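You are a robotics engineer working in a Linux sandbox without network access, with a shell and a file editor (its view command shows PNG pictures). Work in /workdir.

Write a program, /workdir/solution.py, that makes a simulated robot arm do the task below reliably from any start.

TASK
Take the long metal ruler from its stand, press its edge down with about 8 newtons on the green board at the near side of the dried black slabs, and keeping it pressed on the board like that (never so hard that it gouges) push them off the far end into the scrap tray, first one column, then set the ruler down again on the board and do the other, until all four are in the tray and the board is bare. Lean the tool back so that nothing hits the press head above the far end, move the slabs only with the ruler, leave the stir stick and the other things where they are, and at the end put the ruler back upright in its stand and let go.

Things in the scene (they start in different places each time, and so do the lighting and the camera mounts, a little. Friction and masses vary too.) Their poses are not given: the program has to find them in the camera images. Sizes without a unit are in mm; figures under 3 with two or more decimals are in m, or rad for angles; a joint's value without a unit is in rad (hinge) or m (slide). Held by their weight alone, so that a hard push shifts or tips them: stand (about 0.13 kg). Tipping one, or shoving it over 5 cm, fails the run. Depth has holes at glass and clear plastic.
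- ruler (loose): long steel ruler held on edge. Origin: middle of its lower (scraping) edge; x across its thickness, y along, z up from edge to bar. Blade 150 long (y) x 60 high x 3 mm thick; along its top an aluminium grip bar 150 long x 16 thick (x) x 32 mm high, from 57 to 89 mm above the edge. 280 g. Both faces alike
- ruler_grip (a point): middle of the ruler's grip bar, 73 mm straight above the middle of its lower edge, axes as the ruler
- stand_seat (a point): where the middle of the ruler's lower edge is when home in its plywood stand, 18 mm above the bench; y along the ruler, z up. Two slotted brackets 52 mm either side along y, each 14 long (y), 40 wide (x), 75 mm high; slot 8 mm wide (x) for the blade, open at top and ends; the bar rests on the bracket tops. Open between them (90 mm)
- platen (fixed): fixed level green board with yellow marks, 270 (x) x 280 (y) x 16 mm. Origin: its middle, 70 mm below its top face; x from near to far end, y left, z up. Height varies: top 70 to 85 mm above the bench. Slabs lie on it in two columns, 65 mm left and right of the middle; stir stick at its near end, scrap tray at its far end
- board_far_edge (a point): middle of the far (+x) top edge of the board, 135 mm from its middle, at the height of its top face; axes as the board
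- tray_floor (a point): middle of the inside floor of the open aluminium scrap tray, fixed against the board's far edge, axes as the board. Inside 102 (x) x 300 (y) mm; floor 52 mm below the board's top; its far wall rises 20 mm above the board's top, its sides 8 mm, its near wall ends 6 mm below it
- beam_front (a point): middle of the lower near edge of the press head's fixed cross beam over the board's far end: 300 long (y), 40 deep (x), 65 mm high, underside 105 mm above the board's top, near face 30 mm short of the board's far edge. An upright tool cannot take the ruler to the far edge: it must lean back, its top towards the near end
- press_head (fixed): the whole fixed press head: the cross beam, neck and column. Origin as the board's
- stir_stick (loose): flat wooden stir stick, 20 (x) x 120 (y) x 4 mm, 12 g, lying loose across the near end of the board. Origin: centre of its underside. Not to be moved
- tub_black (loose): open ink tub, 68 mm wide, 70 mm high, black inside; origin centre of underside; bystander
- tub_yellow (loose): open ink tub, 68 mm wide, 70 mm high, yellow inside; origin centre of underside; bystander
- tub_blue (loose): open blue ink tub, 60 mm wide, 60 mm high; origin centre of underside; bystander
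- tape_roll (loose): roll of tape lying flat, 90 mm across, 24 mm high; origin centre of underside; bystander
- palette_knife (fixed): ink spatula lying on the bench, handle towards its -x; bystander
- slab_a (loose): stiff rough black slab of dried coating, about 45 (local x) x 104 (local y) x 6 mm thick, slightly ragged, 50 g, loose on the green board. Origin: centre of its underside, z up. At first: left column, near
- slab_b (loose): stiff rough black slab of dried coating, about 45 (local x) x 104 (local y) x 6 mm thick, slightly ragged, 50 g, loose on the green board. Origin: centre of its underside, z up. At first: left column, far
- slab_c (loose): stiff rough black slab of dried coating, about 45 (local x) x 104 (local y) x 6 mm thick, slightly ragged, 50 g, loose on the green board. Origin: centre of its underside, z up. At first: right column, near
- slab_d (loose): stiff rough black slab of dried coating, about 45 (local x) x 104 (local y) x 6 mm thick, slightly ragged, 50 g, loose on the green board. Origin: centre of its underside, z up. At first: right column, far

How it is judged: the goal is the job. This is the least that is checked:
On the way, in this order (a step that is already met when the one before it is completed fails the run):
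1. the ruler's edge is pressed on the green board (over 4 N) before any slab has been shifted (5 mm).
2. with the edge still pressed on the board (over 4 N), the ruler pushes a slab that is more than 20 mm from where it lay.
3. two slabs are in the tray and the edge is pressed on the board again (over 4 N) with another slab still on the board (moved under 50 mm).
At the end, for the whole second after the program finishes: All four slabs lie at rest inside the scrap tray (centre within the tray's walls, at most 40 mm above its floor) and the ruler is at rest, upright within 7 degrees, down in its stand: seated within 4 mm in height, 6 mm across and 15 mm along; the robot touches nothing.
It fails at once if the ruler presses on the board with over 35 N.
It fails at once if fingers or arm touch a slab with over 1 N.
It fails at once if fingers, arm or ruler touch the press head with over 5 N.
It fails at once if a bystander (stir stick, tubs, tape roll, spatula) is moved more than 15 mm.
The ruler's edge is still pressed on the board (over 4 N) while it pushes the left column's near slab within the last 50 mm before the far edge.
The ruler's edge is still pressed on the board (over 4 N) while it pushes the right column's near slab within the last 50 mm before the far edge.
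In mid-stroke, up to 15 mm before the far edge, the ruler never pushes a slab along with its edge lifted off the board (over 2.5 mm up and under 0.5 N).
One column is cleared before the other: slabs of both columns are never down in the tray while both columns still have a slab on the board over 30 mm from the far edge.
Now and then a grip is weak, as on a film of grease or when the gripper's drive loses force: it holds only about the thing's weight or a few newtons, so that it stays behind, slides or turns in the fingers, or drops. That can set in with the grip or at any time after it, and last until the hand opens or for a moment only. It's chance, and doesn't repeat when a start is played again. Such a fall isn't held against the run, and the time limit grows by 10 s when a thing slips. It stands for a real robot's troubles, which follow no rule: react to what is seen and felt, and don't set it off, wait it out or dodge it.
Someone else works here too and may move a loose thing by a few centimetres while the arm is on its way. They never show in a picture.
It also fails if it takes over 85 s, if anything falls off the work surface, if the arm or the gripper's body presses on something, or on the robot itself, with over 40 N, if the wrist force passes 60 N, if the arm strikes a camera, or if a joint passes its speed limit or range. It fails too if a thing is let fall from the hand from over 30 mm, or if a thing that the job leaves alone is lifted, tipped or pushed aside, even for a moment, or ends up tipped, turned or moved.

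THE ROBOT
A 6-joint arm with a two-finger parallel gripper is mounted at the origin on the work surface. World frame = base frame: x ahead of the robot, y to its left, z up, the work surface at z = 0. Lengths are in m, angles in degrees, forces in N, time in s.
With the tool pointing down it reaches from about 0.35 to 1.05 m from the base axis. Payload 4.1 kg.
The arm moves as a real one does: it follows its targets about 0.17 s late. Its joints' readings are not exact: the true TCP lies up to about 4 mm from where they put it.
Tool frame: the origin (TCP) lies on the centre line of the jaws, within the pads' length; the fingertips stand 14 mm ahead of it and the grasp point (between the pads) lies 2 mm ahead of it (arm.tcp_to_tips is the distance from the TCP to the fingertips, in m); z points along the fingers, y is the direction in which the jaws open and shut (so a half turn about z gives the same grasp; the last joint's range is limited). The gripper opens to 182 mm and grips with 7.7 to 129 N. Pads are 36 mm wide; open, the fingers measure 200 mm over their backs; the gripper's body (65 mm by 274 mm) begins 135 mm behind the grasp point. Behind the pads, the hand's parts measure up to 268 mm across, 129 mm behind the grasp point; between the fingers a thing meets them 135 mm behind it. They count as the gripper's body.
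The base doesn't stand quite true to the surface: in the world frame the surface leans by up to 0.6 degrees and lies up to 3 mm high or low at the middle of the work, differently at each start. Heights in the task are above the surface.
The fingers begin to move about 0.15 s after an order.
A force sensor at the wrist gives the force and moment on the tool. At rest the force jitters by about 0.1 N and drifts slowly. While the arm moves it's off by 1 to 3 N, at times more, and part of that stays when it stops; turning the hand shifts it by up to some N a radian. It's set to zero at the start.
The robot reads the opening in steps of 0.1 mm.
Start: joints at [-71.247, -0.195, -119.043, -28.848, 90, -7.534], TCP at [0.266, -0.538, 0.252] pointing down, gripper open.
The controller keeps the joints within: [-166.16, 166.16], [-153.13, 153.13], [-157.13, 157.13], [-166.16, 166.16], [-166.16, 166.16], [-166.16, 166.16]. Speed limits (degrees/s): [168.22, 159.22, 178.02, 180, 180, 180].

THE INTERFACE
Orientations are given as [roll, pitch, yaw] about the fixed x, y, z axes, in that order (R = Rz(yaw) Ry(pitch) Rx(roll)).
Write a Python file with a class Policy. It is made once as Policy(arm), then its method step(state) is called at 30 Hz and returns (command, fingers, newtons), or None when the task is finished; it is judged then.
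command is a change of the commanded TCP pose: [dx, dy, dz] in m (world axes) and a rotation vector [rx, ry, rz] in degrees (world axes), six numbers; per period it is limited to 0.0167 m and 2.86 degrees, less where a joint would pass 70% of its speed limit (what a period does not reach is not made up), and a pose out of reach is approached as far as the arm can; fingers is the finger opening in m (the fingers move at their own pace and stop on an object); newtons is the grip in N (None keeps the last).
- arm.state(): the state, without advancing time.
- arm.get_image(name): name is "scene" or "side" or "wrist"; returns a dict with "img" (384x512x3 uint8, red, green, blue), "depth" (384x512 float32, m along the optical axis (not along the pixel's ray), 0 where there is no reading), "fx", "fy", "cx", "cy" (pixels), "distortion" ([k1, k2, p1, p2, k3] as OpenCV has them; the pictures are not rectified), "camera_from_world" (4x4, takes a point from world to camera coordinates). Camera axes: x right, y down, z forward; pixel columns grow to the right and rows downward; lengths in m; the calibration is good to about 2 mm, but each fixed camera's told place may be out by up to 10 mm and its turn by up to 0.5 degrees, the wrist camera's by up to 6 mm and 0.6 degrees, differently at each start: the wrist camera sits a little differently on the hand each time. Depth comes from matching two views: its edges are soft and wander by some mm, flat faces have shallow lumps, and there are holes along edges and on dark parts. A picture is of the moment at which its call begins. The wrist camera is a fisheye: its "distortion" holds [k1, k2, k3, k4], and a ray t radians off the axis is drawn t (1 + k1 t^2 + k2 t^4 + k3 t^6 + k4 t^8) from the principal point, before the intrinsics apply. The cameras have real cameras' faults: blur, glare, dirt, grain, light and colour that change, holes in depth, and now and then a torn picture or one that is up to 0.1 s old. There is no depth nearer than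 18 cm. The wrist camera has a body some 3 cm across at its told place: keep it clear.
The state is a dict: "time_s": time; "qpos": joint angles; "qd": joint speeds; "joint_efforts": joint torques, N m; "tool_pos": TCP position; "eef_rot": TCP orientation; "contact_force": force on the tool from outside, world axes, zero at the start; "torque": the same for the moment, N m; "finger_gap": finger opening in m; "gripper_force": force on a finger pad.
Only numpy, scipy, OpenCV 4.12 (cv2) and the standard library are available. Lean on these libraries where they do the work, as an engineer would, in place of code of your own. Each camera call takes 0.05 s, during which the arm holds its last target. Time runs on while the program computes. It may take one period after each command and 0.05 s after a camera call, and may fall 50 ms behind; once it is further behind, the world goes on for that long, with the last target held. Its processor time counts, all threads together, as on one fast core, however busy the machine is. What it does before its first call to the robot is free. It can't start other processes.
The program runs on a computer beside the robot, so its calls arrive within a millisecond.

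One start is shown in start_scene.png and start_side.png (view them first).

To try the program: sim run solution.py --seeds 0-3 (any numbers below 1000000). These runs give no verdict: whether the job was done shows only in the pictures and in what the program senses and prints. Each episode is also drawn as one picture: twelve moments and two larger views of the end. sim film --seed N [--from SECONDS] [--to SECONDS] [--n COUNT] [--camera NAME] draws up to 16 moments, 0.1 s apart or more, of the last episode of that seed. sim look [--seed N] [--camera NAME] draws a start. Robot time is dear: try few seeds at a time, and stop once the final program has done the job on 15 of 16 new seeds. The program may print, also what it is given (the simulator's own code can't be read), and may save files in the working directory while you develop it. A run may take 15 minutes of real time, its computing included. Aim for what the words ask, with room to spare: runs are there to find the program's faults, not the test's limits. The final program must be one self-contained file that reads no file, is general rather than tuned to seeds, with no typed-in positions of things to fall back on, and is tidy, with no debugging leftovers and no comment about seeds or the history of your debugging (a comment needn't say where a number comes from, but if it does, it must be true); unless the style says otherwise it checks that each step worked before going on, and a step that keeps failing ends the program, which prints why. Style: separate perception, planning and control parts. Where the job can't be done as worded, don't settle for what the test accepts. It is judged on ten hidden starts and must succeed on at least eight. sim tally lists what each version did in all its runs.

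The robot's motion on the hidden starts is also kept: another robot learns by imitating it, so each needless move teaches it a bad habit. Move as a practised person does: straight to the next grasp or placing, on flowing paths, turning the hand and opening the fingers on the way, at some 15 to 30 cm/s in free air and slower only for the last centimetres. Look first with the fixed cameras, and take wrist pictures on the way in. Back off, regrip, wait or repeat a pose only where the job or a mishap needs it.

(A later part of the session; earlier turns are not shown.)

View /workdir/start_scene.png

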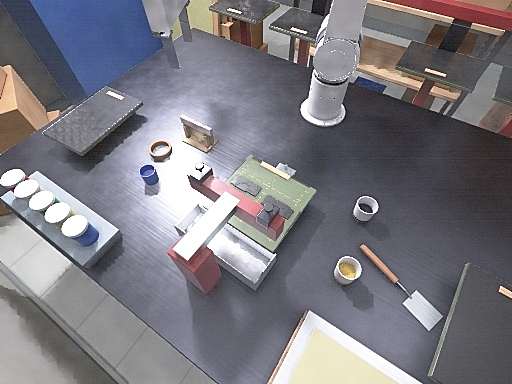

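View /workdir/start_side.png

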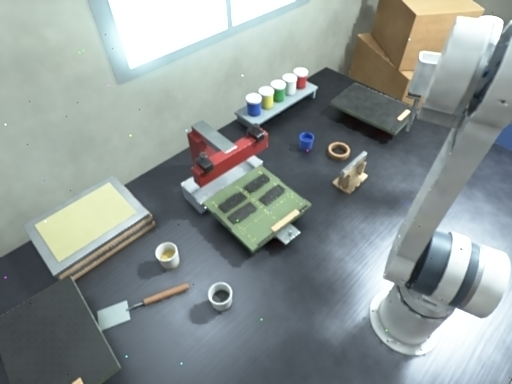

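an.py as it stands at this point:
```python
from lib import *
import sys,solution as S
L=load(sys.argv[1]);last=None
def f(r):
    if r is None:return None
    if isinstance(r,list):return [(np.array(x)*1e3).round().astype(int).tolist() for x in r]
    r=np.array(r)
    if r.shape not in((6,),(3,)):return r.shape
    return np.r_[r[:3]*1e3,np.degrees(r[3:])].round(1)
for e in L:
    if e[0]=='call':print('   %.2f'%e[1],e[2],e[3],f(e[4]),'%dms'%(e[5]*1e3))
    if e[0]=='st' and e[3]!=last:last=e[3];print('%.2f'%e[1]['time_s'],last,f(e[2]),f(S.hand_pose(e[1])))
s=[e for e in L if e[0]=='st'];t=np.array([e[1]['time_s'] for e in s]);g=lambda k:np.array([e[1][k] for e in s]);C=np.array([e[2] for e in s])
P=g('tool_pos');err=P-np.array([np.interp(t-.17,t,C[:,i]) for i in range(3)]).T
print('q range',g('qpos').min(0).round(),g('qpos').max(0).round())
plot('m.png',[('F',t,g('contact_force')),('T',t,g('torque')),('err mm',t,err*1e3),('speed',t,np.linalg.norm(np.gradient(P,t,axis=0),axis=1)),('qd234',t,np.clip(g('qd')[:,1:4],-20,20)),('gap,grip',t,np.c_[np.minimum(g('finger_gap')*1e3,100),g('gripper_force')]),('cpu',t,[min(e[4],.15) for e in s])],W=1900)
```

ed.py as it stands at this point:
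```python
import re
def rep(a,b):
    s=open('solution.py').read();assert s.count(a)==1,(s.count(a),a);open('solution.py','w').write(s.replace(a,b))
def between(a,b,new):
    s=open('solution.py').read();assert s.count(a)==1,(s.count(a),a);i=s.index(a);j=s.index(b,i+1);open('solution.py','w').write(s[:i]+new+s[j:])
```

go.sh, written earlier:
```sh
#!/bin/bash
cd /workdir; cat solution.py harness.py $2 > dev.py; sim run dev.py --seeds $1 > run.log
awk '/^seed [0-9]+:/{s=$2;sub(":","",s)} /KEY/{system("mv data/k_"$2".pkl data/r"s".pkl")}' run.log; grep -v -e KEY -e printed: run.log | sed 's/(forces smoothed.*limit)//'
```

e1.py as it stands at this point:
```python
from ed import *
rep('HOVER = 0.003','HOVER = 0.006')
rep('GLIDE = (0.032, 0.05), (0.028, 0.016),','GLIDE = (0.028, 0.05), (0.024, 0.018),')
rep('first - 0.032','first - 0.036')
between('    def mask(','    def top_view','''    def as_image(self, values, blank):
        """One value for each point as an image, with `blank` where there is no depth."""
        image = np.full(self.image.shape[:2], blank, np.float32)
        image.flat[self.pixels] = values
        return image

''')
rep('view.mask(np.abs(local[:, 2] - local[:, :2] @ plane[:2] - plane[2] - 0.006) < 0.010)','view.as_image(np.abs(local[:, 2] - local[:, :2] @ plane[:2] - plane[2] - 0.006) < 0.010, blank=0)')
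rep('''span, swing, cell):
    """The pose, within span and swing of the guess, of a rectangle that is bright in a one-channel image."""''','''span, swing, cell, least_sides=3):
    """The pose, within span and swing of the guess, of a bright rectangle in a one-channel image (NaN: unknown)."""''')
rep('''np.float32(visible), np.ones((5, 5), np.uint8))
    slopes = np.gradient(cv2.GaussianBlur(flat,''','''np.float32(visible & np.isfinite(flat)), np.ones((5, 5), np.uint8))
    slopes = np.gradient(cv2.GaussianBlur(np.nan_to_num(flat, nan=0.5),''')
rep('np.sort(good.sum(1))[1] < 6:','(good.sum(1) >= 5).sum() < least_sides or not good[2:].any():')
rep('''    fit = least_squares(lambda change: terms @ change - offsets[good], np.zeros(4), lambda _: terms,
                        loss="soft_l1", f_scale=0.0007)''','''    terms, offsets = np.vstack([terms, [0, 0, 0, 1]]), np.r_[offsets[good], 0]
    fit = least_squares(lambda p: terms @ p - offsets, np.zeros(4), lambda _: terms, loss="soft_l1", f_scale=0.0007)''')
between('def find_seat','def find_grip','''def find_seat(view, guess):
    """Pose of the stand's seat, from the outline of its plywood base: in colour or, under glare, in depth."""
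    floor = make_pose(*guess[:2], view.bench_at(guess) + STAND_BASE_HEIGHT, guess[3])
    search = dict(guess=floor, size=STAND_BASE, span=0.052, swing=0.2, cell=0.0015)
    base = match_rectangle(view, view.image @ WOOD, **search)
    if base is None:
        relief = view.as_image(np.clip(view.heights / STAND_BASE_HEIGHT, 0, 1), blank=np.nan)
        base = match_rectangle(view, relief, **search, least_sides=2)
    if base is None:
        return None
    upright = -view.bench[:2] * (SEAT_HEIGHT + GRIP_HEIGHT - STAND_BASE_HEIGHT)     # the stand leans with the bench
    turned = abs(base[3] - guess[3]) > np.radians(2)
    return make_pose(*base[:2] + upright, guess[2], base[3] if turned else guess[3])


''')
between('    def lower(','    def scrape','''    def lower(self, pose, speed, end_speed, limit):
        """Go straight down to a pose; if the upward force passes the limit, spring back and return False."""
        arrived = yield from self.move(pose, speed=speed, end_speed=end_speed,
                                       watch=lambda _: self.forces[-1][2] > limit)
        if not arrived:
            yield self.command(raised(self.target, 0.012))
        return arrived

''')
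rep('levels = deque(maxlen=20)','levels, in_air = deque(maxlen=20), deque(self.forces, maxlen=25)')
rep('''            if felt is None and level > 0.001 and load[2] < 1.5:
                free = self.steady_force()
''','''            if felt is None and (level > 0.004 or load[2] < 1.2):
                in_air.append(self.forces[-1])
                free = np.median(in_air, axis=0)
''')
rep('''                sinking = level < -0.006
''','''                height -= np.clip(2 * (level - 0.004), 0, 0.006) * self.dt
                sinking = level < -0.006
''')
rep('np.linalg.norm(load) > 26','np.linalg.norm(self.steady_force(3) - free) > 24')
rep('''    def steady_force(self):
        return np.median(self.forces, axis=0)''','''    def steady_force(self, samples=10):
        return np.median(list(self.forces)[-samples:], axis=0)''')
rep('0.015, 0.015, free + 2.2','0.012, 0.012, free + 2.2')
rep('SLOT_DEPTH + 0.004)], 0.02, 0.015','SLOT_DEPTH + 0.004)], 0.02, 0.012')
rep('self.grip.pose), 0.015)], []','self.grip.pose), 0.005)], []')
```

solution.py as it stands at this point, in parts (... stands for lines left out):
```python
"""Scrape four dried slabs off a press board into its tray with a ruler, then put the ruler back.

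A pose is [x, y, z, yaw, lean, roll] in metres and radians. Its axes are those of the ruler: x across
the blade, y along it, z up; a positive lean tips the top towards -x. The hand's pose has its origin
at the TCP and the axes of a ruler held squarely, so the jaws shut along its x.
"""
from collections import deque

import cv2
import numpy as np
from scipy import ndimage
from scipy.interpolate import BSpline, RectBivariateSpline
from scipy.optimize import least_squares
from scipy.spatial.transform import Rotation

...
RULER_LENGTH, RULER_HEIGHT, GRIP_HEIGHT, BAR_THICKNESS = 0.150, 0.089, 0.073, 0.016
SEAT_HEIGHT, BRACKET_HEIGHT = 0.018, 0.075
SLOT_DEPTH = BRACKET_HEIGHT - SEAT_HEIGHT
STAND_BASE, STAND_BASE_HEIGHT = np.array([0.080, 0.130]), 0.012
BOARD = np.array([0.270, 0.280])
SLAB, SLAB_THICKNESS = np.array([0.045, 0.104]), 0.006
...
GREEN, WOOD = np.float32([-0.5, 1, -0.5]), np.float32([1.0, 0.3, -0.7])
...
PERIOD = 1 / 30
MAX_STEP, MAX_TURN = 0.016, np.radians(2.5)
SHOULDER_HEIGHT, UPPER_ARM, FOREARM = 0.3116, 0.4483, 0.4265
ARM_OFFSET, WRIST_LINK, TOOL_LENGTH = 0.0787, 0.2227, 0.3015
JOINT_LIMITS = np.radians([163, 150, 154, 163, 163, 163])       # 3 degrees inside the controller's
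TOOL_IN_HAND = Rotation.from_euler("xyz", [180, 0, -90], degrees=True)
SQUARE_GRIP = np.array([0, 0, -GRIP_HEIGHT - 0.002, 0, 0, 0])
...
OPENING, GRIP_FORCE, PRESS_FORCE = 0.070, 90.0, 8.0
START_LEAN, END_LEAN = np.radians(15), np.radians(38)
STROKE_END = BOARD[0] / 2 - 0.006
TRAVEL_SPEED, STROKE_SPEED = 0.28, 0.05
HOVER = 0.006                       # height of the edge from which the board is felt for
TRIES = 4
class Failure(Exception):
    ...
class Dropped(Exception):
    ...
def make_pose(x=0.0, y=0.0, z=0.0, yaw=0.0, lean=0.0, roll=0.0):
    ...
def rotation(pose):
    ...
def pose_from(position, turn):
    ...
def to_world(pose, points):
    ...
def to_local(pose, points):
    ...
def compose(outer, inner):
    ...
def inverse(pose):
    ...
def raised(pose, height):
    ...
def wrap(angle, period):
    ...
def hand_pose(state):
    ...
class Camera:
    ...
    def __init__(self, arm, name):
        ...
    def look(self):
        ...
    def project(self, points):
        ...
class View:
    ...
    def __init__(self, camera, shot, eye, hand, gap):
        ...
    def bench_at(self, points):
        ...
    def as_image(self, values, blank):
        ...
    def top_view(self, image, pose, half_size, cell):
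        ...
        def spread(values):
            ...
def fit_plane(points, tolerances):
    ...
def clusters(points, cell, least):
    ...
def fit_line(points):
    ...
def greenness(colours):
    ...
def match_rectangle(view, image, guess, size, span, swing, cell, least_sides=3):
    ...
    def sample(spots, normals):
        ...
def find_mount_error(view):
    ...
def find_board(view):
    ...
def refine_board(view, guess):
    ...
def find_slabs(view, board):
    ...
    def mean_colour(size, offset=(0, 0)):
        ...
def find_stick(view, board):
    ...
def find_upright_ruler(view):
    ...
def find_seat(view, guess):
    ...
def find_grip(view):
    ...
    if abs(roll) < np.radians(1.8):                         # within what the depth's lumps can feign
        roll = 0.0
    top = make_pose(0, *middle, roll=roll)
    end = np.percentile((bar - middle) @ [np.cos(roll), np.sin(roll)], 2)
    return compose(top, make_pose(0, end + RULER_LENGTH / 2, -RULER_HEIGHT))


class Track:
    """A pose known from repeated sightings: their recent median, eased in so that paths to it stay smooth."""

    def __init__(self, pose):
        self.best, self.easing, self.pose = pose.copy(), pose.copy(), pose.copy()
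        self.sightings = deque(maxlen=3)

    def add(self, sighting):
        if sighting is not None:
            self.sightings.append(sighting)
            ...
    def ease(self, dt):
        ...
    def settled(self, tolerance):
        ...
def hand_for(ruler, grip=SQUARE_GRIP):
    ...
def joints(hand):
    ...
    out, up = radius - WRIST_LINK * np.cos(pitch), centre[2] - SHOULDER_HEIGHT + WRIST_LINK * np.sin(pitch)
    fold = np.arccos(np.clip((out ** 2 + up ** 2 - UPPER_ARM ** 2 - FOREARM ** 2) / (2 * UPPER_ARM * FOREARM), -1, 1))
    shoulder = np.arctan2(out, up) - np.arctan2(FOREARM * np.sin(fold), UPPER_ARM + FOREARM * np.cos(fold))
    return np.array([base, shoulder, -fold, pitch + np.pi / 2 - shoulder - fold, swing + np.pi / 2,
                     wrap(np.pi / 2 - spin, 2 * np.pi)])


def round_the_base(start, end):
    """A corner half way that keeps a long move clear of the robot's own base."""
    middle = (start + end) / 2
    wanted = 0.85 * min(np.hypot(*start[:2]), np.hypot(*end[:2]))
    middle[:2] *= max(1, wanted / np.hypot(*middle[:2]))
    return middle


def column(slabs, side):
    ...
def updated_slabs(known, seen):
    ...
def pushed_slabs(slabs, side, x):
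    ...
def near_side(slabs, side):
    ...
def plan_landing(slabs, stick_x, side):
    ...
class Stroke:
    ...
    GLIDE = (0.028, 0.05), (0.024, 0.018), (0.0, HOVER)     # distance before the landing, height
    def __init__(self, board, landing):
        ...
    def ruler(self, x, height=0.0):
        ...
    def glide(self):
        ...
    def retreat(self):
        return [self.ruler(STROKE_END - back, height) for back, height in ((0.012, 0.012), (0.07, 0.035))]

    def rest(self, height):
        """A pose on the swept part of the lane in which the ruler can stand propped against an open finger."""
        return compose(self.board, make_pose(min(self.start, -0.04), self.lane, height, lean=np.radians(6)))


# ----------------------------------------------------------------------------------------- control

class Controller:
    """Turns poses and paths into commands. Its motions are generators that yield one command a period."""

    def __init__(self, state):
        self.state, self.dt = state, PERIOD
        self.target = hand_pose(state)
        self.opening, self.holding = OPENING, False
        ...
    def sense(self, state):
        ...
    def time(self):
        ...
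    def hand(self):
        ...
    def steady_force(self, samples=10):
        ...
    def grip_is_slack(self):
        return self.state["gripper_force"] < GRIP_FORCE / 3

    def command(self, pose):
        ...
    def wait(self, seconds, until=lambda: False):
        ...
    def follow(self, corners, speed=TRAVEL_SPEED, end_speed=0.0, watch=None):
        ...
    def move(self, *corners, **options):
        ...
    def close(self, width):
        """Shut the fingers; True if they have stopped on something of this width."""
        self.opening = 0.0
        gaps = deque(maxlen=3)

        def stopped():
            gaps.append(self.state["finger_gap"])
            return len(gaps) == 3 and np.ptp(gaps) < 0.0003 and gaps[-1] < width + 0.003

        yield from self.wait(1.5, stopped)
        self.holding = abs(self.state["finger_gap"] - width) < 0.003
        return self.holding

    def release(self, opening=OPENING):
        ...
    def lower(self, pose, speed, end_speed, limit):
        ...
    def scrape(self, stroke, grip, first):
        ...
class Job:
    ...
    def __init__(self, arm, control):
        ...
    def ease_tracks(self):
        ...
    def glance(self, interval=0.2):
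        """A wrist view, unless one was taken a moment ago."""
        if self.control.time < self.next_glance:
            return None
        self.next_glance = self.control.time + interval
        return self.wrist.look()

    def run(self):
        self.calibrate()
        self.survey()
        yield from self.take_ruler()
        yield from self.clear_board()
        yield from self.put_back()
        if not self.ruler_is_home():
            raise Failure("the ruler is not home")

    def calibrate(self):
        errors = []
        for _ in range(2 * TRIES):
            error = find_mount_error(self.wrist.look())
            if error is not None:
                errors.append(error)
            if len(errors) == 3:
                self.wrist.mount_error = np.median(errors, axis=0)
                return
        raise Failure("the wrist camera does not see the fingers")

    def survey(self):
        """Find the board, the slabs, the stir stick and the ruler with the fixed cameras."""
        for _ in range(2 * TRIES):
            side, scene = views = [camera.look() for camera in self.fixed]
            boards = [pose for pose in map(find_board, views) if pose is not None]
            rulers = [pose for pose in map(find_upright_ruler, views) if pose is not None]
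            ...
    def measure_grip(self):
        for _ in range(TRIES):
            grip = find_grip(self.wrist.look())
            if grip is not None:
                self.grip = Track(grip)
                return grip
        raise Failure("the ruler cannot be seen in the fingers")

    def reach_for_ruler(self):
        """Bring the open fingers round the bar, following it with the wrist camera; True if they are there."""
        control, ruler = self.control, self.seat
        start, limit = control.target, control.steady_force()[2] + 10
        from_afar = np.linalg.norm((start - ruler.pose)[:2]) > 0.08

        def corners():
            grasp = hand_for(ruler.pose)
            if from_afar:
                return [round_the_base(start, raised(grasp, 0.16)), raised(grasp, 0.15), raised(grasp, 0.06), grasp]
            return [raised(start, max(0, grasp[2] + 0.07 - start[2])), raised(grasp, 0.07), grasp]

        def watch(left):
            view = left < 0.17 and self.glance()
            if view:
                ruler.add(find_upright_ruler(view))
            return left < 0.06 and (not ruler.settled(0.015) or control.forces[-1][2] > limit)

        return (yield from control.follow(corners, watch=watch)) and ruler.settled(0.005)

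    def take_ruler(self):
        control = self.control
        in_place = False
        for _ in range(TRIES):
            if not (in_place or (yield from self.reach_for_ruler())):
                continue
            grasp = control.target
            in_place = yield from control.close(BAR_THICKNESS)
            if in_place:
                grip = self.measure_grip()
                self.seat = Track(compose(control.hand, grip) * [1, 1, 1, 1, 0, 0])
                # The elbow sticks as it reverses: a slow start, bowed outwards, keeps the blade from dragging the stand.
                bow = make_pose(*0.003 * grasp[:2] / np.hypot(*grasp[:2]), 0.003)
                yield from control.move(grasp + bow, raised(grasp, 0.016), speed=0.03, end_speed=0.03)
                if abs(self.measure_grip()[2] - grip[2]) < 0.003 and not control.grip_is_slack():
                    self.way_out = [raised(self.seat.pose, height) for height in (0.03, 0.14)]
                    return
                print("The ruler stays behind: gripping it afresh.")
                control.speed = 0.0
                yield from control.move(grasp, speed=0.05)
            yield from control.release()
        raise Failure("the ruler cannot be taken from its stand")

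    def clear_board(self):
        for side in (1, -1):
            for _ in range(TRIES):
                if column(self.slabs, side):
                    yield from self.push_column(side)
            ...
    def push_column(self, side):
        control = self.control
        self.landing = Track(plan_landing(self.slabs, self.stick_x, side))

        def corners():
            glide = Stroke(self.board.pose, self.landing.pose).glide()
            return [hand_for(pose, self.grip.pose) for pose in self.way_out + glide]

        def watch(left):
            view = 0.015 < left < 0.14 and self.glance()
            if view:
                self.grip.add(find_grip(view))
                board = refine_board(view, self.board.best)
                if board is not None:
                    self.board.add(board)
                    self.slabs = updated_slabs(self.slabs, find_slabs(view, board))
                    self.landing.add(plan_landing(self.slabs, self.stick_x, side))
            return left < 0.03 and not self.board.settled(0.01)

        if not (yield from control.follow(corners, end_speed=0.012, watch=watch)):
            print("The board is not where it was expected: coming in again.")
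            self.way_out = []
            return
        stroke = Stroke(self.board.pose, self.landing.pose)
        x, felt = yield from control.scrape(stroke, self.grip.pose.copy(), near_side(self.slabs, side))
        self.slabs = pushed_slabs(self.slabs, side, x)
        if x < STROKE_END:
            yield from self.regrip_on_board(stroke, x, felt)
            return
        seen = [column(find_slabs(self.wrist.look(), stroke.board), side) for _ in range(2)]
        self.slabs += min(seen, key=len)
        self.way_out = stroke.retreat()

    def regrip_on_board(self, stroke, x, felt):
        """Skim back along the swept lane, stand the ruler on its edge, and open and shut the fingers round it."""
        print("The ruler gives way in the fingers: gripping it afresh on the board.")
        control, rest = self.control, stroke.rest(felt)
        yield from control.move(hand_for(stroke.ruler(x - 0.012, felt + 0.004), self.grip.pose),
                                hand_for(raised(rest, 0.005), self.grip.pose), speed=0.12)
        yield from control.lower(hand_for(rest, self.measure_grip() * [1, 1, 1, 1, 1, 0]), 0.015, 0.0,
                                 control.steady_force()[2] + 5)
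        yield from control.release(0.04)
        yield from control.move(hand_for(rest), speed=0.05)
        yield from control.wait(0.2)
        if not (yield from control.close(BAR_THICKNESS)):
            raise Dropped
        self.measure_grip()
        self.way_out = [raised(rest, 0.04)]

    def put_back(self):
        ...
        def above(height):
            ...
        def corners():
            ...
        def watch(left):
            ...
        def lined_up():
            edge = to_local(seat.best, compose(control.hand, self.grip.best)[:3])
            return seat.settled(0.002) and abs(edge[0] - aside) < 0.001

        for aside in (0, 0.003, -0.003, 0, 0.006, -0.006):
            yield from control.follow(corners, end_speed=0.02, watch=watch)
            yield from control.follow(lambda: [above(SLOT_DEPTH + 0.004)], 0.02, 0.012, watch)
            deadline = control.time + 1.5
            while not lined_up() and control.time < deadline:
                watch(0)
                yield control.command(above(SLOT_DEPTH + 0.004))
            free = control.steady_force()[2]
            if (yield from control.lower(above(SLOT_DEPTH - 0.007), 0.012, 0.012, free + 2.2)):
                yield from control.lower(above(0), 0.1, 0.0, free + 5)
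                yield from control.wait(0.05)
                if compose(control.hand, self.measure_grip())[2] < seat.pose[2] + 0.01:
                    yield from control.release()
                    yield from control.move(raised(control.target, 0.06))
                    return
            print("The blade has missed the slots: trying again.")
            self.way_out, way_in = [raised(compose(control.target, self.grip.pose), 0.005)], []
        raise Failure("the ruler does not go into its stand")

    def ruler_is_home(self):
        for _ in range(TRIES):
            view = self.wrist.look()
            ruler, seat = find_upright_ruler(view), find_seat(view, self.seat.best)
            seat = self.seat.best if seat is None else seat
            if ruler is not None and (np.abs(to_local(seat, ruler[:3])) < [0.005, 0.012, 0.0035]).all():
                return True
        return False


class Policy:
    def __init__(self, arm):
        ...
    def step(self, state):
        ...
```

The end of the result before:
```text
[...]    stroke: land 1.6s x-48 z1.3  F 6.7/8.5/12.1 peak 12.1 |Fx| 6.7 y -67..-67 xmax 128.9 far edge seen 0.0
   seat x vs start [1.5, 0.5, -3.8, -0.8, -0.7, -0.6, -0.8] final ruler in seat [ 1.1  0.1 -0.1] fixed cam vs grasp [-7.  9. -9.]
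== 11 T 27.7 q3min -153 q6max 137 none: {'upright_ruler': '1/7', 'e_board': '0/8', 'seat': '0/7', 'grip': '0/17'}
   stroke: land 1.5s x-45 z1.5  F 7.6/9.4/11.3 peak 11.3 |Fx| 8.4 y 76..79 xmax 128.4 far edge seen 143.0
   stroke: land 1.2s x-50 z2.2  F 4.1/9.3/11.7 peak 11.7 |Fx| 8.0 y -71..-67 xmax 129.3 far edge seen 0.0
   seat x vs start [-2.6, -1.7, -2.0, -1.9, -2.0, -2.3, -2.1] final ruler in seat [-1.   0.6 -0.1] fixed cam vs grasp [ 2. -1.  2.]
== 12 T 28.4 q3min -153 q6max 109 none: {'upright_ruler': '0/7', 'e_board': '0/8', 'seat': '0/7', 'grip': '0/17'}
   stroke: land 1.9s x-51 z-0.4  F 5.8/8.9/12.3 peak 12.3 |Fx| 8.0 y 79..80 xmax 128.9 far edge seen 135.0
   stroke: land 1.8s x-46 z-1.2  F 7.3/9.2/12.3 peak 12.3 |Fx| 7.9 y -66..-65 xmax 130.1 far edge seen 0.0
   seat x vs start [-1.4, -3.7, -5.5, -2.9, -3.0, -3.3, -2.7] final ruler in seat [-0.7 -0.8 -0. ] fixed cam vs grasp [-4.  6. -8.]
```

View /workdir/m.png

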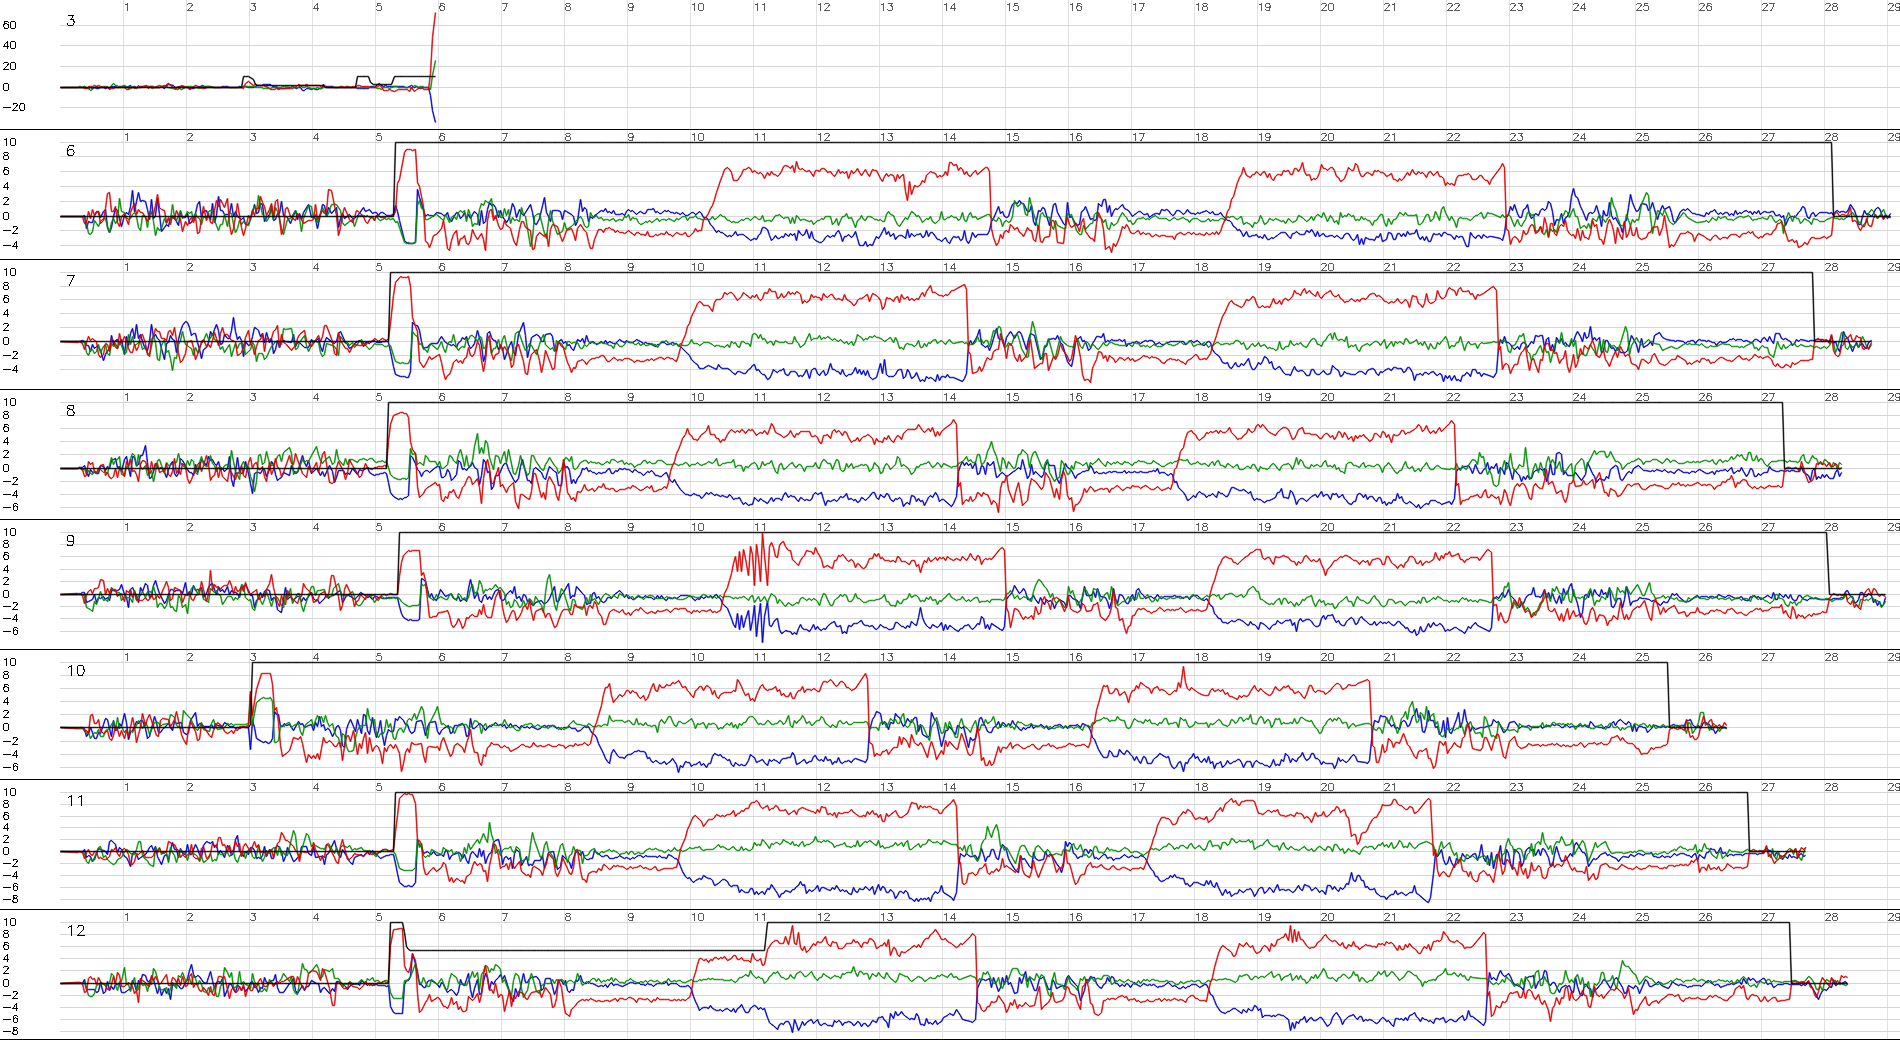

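```bash
cd /workdir; cp data/r3.pkl data/rweak2.pkl; cp data/r12.pkl data/rweak3.pkl; for n in weak2 weak3 11; do python3 an.py $n | grep find_grip | awk '{$2="";$3="";print}' | tr '\n' ' '; echo; done
cat > e1.py <<'E'
from ed import *
rep('GRIP_FORCE / 3','0.8 * GRIP_FORCE')
rep('''
# The job
''','''FULL_OPENING, FINGERTIP = 0.182, np.array([0.018, 0.014])      # a pad's half width, and its reach past the TCP
# Boxes (centre, half size) in the hand's frame, with room to spare
OPEN_FINGERS = [([side * 0.093, 0, 0.05], [0.014, 0.021, 0.064]) for side in (-1, 1)]
HAND_BULK = [([0, 0, 0.19], [0.15, 0.043, 0.075]), ([0, -0.07, 0.23], [0.035] * 3), ([0, 0, 0.3], [0.06] * 3)]

# The job
''')
rep('''class Track:''','''def find_fallen_ruler(view, board):
    """The ruler lying on the board or the bench, seen end on: origin in the bar, x along it, z from edge to bar."""
    local = to_local(board, view.points)
    reliefs = np.where((np.abs(local[:, :2] + [0.05, 0]) < [0.18, 0.23]).all(1), local[:, 2], 0), view.heights
    for relief, least in product(reliefs, (0.013, 0.016, 0.019, 0.023)):
        for bar in clusters(view.points[(relief > least) & (relief < 0.04)], 0.006, 100):
            centre, size, _ = cv2.minAreaRect(np.float32(bar[:, :2]))
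            if abs(max(size) - RULER_LENGTH) > 0.015 or not 0.022 < min(size) < 0.05:
                continue
            direction = fit_line(bar[:, :2])[1]
            tops = [make_pose(*centre, np.median(bar[:, 2]), yaw) for yaw in (direction, direction + np.pi)]
            strips = [to_local(top, view.points) for top in tops]
            strips = [strip[(np.abs(strip - [0, 0.042, -0.010]) < [0.065, 0.02, 0.0055]).all(1)] for strip in strips]
            top, blade = max(zip(tops, strips), key=lambda pair: (pair[1][:, 2] + 0.016).sum())
            if len(blade) > len(bar) / 2:
                along, across, _ = fit_plane(blade, (0.03, 0.002))
                middle = np.median(to_local(top, bar)[:, 1])
                return compose(top, make_pose(0, middle, -BAR_THICKNESS / 2, 0, along, np.pi / 2 + across))
    return None


def find_obstacles(view, fallen):
    """Thinned-out points of everything on the bench but the fallen ruler and the robot."""
    on_ruler = (np.abs(to_local(fallen, view.points) + [0, 0, 0.028]) < [0.083, 0.02, 0.054]).all(1)
    chosen = (view.heights > 0.009) & (view.heights < 0.31) & ~on_ruler
    chosen &= np.linalg.norm(view.points - raised(view.hand, 0.1)[:3], axis=1) > 0.17
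    points = view.points[chosen]
    return points[np.unique(np.int64(points / 0.005) @ [1, 1000, 1000000], return_index=True)[1]]


class Track:''')
rep('from collections import deque\n','from collections import deque\nfrom itertools import product\n')
rep('''    def __init__(self, pose):
        self.best''','''    def __init__(self, pose, memory=3):
        self.best''')
rep('deque(maxlen=3)\n\n    def add','deque(maxlen=memory)\n\n    def add')
rep('self.grip = Track(grip)','self.grip = Track(grip, memory=1)')
rep('''

# ----------------------------------------------------------------------------------------- control''','''

class Rescue:
    """Plans for a fallen ruler: take it by the ends of its bar with a tilted hand, and tilt on until it stands."""

    def __init__(self, seat, near_obstacles, all_obstacles):
        self.seat, self.near_obstacles, self.all_obstacles = seat, near_obstacles, all_obstacles

    def is_clear(self, hand):
        if any((np.abs(joints(pose)) > JOINT_LIMITS).any() for pose in (hand, raised(hand, 0.08), aloft(hand))):
            return False
        for boxes, points in ((OPEN_FINGERS, self.near_obstacles), (HAND_BULK, self.all_obstacles)):
            local = to_local(hand, points)
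            if any((np.abs(local - centre) < half).all(1).sum() > 1 for centre, half in boxes):
                return False
        return True

    def grasps(self, fallen, tilts):
        """Clear hand poses whose lowest fingertip corner is level with the lower half of the bar."""
        for tilt, flip in product(np.radians(tilts), (1, -1)):
            height = FINGERTIP @ [abs(np.sin(tilt)), np.cos(tilt)] - 0.004
            hand = compose(fallen * [1, 1, 1, 1, 1, 0], make_pose(0, 0, height, np.arccos(flip), 0, flip * tilt))
            if self.is_clear(hand):
                yield hand

    def into_stand(self, fallen):
        """Hand poses (pick, place) that seat the ruler, or None."""
        for pick in self.grasps(fallen, (40, 50, 30, 60, 20, 10)):
            for yaw in (np.pi / 2, -np.pi / 2):
                bar = compose(self.seat, make_pose(z=GRIP_HEIGHT, yaw=yaw))
                place = hand_for(bar, compose(inverse(pick), fallen))
                if self.is_clear(place):
                    return unwound(pick), unwound(place)
        return None

    def onto_free_bench(self, fallen):
        """Hand poses (pick, place) that lay the ruler where it can then be stood up from, or None."""
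        spots = [radius * np.array([np.cos(bearing), np.sin(bearing)])
                 for radius, bearing in product((0.5, 0.58), np.radians(np.arange(-65, 66, 10)))]
        spots = [spot for spot in spots if (np.linalg.norm(self.all_obstacles[:, :2] - spot, axis=1) < 0.12).sum() < 5]
        spots.sort(key=lambda spot: np.linalg.norm(spot - self.seat[:2]))
        turns = np.radians([0, 45, -45, 90, -90, 135, -135, 180])
        for pick, spot, turn in product(self.grasps(fallen, (0, -20, 20, -40)), spots[:2], turns):
            lying = make_pose(*spot, self.seat[2] - SEAT_HEIGHT + 0.010, fallen[3] + turn, 0, np.pi / 2)
            place = hand_for(lying, compose(inverse(pick), fallen))
            if self.is_clear(place) and self.into_stand(lying):
                return unwound(pick), unwound(place)
        return None


# ----------------------------------------------------------------------------------------- control''')
rep('''def round_the_base''','''def unwound(hand):
    """The same pose, its yaw counted so that the way to it does not cross the last joint's stop."""
    middle = joints(hand)[0] + np.pi / 2
    return np.r_[hand[:3], middle + wrap(hand[3] - middle, 2 * np.pi), hand[4:]]


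def aloft(hand):
    """The same pose at a height where the hand can turn freely."""
    return np.r_[hand[:2], 0.28, hand[3:]]


def short_of_beam(hand, board):
    """The same pose, drawn back to the board's middle if it lies beyond."""
    beyond = max(0, to_local(board, hand[:3])[0])
    return hand - make_pose(beyond * np.cos(board[3]), beyond * np.sin(board[3]))


def round_the_base''')
between('    def run(self)','    def calibrate','''    def run(self):
        self.calibrate()
        self.survey()
        in_stand = True
        for _ in range(TRIES):
            try:
                if not in_stand:
                    yield from self.recover_ruler()
                if self.slabs or not self.ruler_is_home():
                    yield from self.take_ruler()
                    yield from self.clear_board()
                    yield from self.put_back()
                if self.ruler_is_home():
                    return
                print("The ruler is not home in its stand.")
            except Dropped:
                print("The ruler has dropped out of the fingers.")
            in_stand = False
        raise Failure("the ruler keeps going astray")

''')
between('            if not (in_place or','        raise Failure("the ruler cannot be taken','''            if in_place:
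                yield from control.move(hand_for(self.seat.pose), speed=0.08)
            elif not (yield from self.reach_for_ruler()):
                continue
            grasp = control.target
            in_place = yield from control.close(BAR_THICKNESS)
            if in_place:
                grip = self.measure_grip()
                self.seat = Track(compose(control.hand, grip) * [1, 1, 1, 1, 0, 0])
                # The elbow sticks as it reverses: a slow start, bowed outwards, spares the stand most of the drag.
                bow = make_pose(*0.006 * grasp[:2] / np.hypot(*grasp[:2]), 0.004)
                firm = yield from control.move(grasp + bow, raised(grasp, 0.018), speed=0.03, end_speed=0.03,
                                               watch=lambda _: control.grip_is_slack())
                if firm and abs(self.measure_grip()[2] - grip[2]) < 0.002:
                    self.way_out = [raised(self.seat.pose, height) for height in (0.03, 0.14)]
                    return
                print("The grip is weak: gripping the ruler afresh in its stand.")
                yield from self.set_down(self.seat.pose)
            yield from control.release()
''')
rep('''    def reach_for_ruler''','''    def set_down(self, place):
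        """Lower a ruler that may have slid in the fingers the last few millimetres to a place."""
        control = self.control
        yield from control.wait(0.2)
        hand = hand_for(place, self.measure_grip())
        if hand[2] < control.target[2] - 0.001:
            yield from control.lower(hand, 0.012, 0.0, control.steady_force(3)[2] + 4, rebound=0.003)

    def reach_for_ruler''')
between('        yield from control.lower(hand_for(rest','        yield from control.release(0.04)','''        yield from self.set_down(rest)
''')
rep('end_speed, limit):','end_speed, limit, rebound=0.012):')
rep('raised(self.target, 0.012)','raised(self.target, rebound)')
rep('''            return left < 0.03 and not self.board.settled(0.01)
''','''            return left < 0.03 and not self.board.settled(0.01) or left < 0.06 and control.forces[-1][2] > 5
''')
rep('''            print("The board is not where it was expected: coming in again.")
''','''            print("The board is not where it was expected: coming in again.")
            yield control.command(raised(control.target, 0.015))
''')
rep('view = 0.015 < left < 0.14 and','view = (0.015 < left < 0.14 or control.grip_is_slack()) and')
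rep('''                board = refine_board(view, self.board.best)
''','''                board = refine_board(view, self.board.best) if left < 0.14 else None
''')
rep('''                yield from control.lower(above(0), 0.1, 0.0, free + 5)
                yield from control.wait(0.05)
                if compose(control.hand, self.measure_grip())[2] < seat.pose[2] + 0.01:''','''                self.measure_grip()
                yield from control.lower(above(0), 0.03 if control.grip_is_slack() else 0.1, 0.0, free + 5, 0.004)
                if compose(control.hand, self.measure_grip())[2] < seat.pose[2] + 0.015:''')
rep('''    def ruler_is_home''','''    def look_from(self, place, height):
        """Hold the empty hand where the wrist camera sees all round a place, and look."""
        control, board = self.control, self.board.pose
        goal = short_of_beam(make_pose(place[0], place[1], height, self.seat.best[3]), board)
        leave = short_of_beam(np.r_[control.target[:2], height, control.target[3:]], board)
        yield from control.move(leave, round_the_base(leave, goal), goal)
        yield from control.wait(0.2)
        return self.wrist.look()

    def recover_ruler(self):
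        """Find a ruler that has left the fingers, and get it back into its stand."""
        control, board = self.control, self.board.pose
        fallen, beside = control.hand, make_pose(-0.02, 0.11)
        control.opening = FULL_OPENING
        view = yield from self.look_from(self.seat.best, 0.24)
        if find_upright_ruler(view) is None:
            for _ in range(3):
                self.seat.add(find_seat(self.wrist.look(), self.seat.best))
            for _ in range(TRIES):
                view = yield from self.look_from(fallen + beside, 0.24)
                found = find_fallen_ruler(view, board)
                if found is None:
                    beside = beside + make_pose(y=0.04)
                    continue
                near = find_obstacles(view, found)
                far = [find_obstacles(camera.look(), found) for camera in self.fixed]
                rescue = Rescue(self.seat.best, near, np.vstack([near, *far]))
                direct = rescue.into_stand(found)
                plan = direct or rescue.onto_free_bench(found)
                if not plan:
                    raise Failure("the fallen ruler lies where the hand cannot take it")
                fallen = found
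                if (yield from self.carry_by_ends(*plan, into_slots=bool(direct))):
                    fallen = plan[1]
                    if direct:
                        break
            else:
                raise Failure("the fallen ruler cannot be found or picked up")
            yield from self.look_from(self.seat.best, 0.22)
        control.opening = OPENING
        self.seat.sightings.clear()

    def carry_by_ends(self, pick, place, into_slots):
        """Move the ruler gripped by the ends of its bar; False if the fingers shut on nothing."""
        control = self.control
        yield from control.move(aloft(pick), raised(pick, 0.06), raised(pick, 0.005), end_speed=0.01)
        yield from control.wait(0.2)
        yield from control.lower(raised(pick, -0.001), 0.01, 0.0, control.steady_force(5)[2] + 2.5, rebound=0.004)
        if not (yield from control.close(RULER_LENGTH)):
            yield from control.release(FULL_OPENING)
            return False
        place = compose(place, compose(inverse(pick), control.hand))
        place, entry = unwound(place), SLOT_DEPTH + 0.010 if into_slots else 0.015
        yield from control.move(raised(pick, 0.05), aloft(pick), round_the_base(aloft(pick), aloft(place)),
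                                aloft(place), raised(place, entry))
        across = compose(self.seat.best, make_pose(1)) - self.seat.best
        for aside in (0, 0.004, -0.004, 0.008, -0.008, 0.002, -0.002, 0.006, -0.006) if into_slots else (0,):
            goal = place + aside * across
            yield from control.move(raised(goal, entry), speed=0.04)
            yield from control.wait(0.3)
            limit = control.steady_force(3)[2] + 2.2
            if not into_slots or (yield from control.lower(raised(goal, entry - 0.022), 0.012, 0.012, limit)):
                if (yield from control.lower(raised(goal, 0.010), 0.04, 0.012, limit + 2)):
                    yield from control.lower(raised(goal, -0.006), 0.012, 0.0, limit, rebound=0.003)
                yield from control.release(FULL_OPENING)
                yield from control.move(raised(control.target, 0.07), end_speed=0.1)
                return True
        raise Failure("the fallen ruler does not go into its stand")

    def ruler_is_home''')
E
python3 e1.py
cat > inj.py <<'E'
# injected faults for testing recoveries: (tag, nth entry, delay, duration, kind)
_I={'last':None,'n':0,'t':None}
def _hook(p,st,r,tag):
    tg,nth,delay,dur,kind=FAULT
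    if tag!=_I['last'] and tag.endswith(tg):
        _I['n']+=1
        if _I['n']==nth:_I['t']=st['time_s']+delay
    _I['last']=tag
    if _I['t'] and _I['t']<=st['time_s']<_I['t']+dur:
        if r[1]>0:_I['t']=None;return r
        return (r[0],.022,r[2]) if kind=='drop' else (r[0],r[1],7.7)
    return r
E
cat > f.sh <<'E'
(cat inj.py; echo "FAULT=$2") > inj_.py; ./go.sh $1 inj_.py
E
bash f.sh 13 "('scrape',1,4.5,9,'weak')"; bash f.sh 14 "('push_column/follow',2,0.7,.4,'drop')"; bash f.sh 15 "('push_column/follow',1,0.9,.4,'drop')"
```

```text
2.98   [ 0. -0.7 -76. 0. -0. 0. ] 4ms 3.57   [ 0. -1.6 -83.4 0. -0. 0. ] 3ms 4.78   [ 0. 0.3 -76. 0. -0. 0. ] 0ms 5.37   [ 0. 0.2 -80.3 0. -0. 0. ] 0ms 
5.32   [ 0. -1.3 -76.3 0. -0. 0. ] 4ms 5.90   [ 0. -1.2 -76.1 0. -0. 0. ] 4ms 7.05   [ 0. -1.3 -76. 0. -0. 0. ] 0ms 7.27   [ 0. -1.4 -76. 0. -0. 0. ] 3ms 7.48   [ 0. -3.1 -76. 0. -0. 0. ] 3ms 7.70   [ 0. -1.1 -76. 0. -0. 0. ] 3ms 15.38   [ 0. -1.1 -74. 0. -0. 0. ] 3ms 15.60   [ 0. -1.1 -74. 0. -0. 0. ] 3ms 15.82   [ 0. -1.2 -73.9 0. -0. 0. ] 0ms 16.03   [ 0. -1.1 -74.1 0. -0. 0. ] 3ms 24.52   [ 0. 0.4 -73.8 0. -0. 0. ] 0ms 24.70   [ 0. -1.1 -74. 0. -0. 0. ] 4ms 24.88   [ 0. -1. -73.8 0. -0. 0. ] 0ms 25.07   [ 0. -1. -73.9 0. -0. 0. ] 0ms 25.25   [ 0. -1.2 -74. 0. -0. 0. ] 3ms 25.43   [ 0. 0.4 -74. 0. -0. 0. ] 3ms 27.25   [ 0. -1. -73.8 0. -0. 0. ] 3ms 
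5.38   [ 0. 0.2 -76.3 0. -0. 0. ] 3ms 5.97   [ 0. 0.2 -76.2 0. -0. 0. ] 3ms 7.32   [ 0. 0.2 -76.4 0. -0. 0. ] 2ms 7.53   [ 0. 0.2 -76.3 0. -0. 0. ] 0ms 7.75   [ 0. 0.2 -76.3 0. -0. 0. ] 0ms 7.97   [ 0. 0.2 -76.1 0. -0. 0. ] 0ms 15.08   [ 0. 0.8 -75.2 0. -0. 0. ] 0ms 15.30   [ 0. 0.2 -75.2 0. -0. 0. ] 0ms 15.52   [ 0. 0.2 -75.2 0. -0. 0. ] 3ms 15.73   [ 0. 0.6 -75.3 0. -0. 0. ] 2ms 23.88   [ 0. 0.2 -76. 0. -0. 0. ] 4ms 24.07   [ 0. 2. -76.2 0. -0. 0. ] 3ms 24.25   [ 0. 0.2 -76.1 0. -0. 0. ] 3ms 24.43   [ 0. 0.2 -75.9 0. -0. 0. ] 2ms 24.62   [ 0. 0.2 -76.2 0. -0. 0. ] 3ms 24.80   [ 0. 0.2 -76.1 0. -0. 0. ] 4ms 26.58   [ 0. 0.2 -76.1 0. -0. 0. ] 0ms 
seed 13: ran (37.57 s)
  peaks : {'wrist_N': 15.16, 'joint_speed': 0.42}
    The ruler gives way in the fingers: gripping it afresh on the board.
seed 13 drawn, picture: /workdir/pics/film_29_13.png
1 run
seed 14: ran (2.25 s)
  peaks : {'wrist_N': 0.02, 'joint_speed': 0.0}
    Stopped: the board, the four slabs or the ruler cannot be found
1 run
seed 15: ran (2.25 s)
  peaks : {'wrist_N': 0.03, 'joint_speed': 0.0}
    Stopped: the board, the four slabs or the ruler cannot be found
1 run
```

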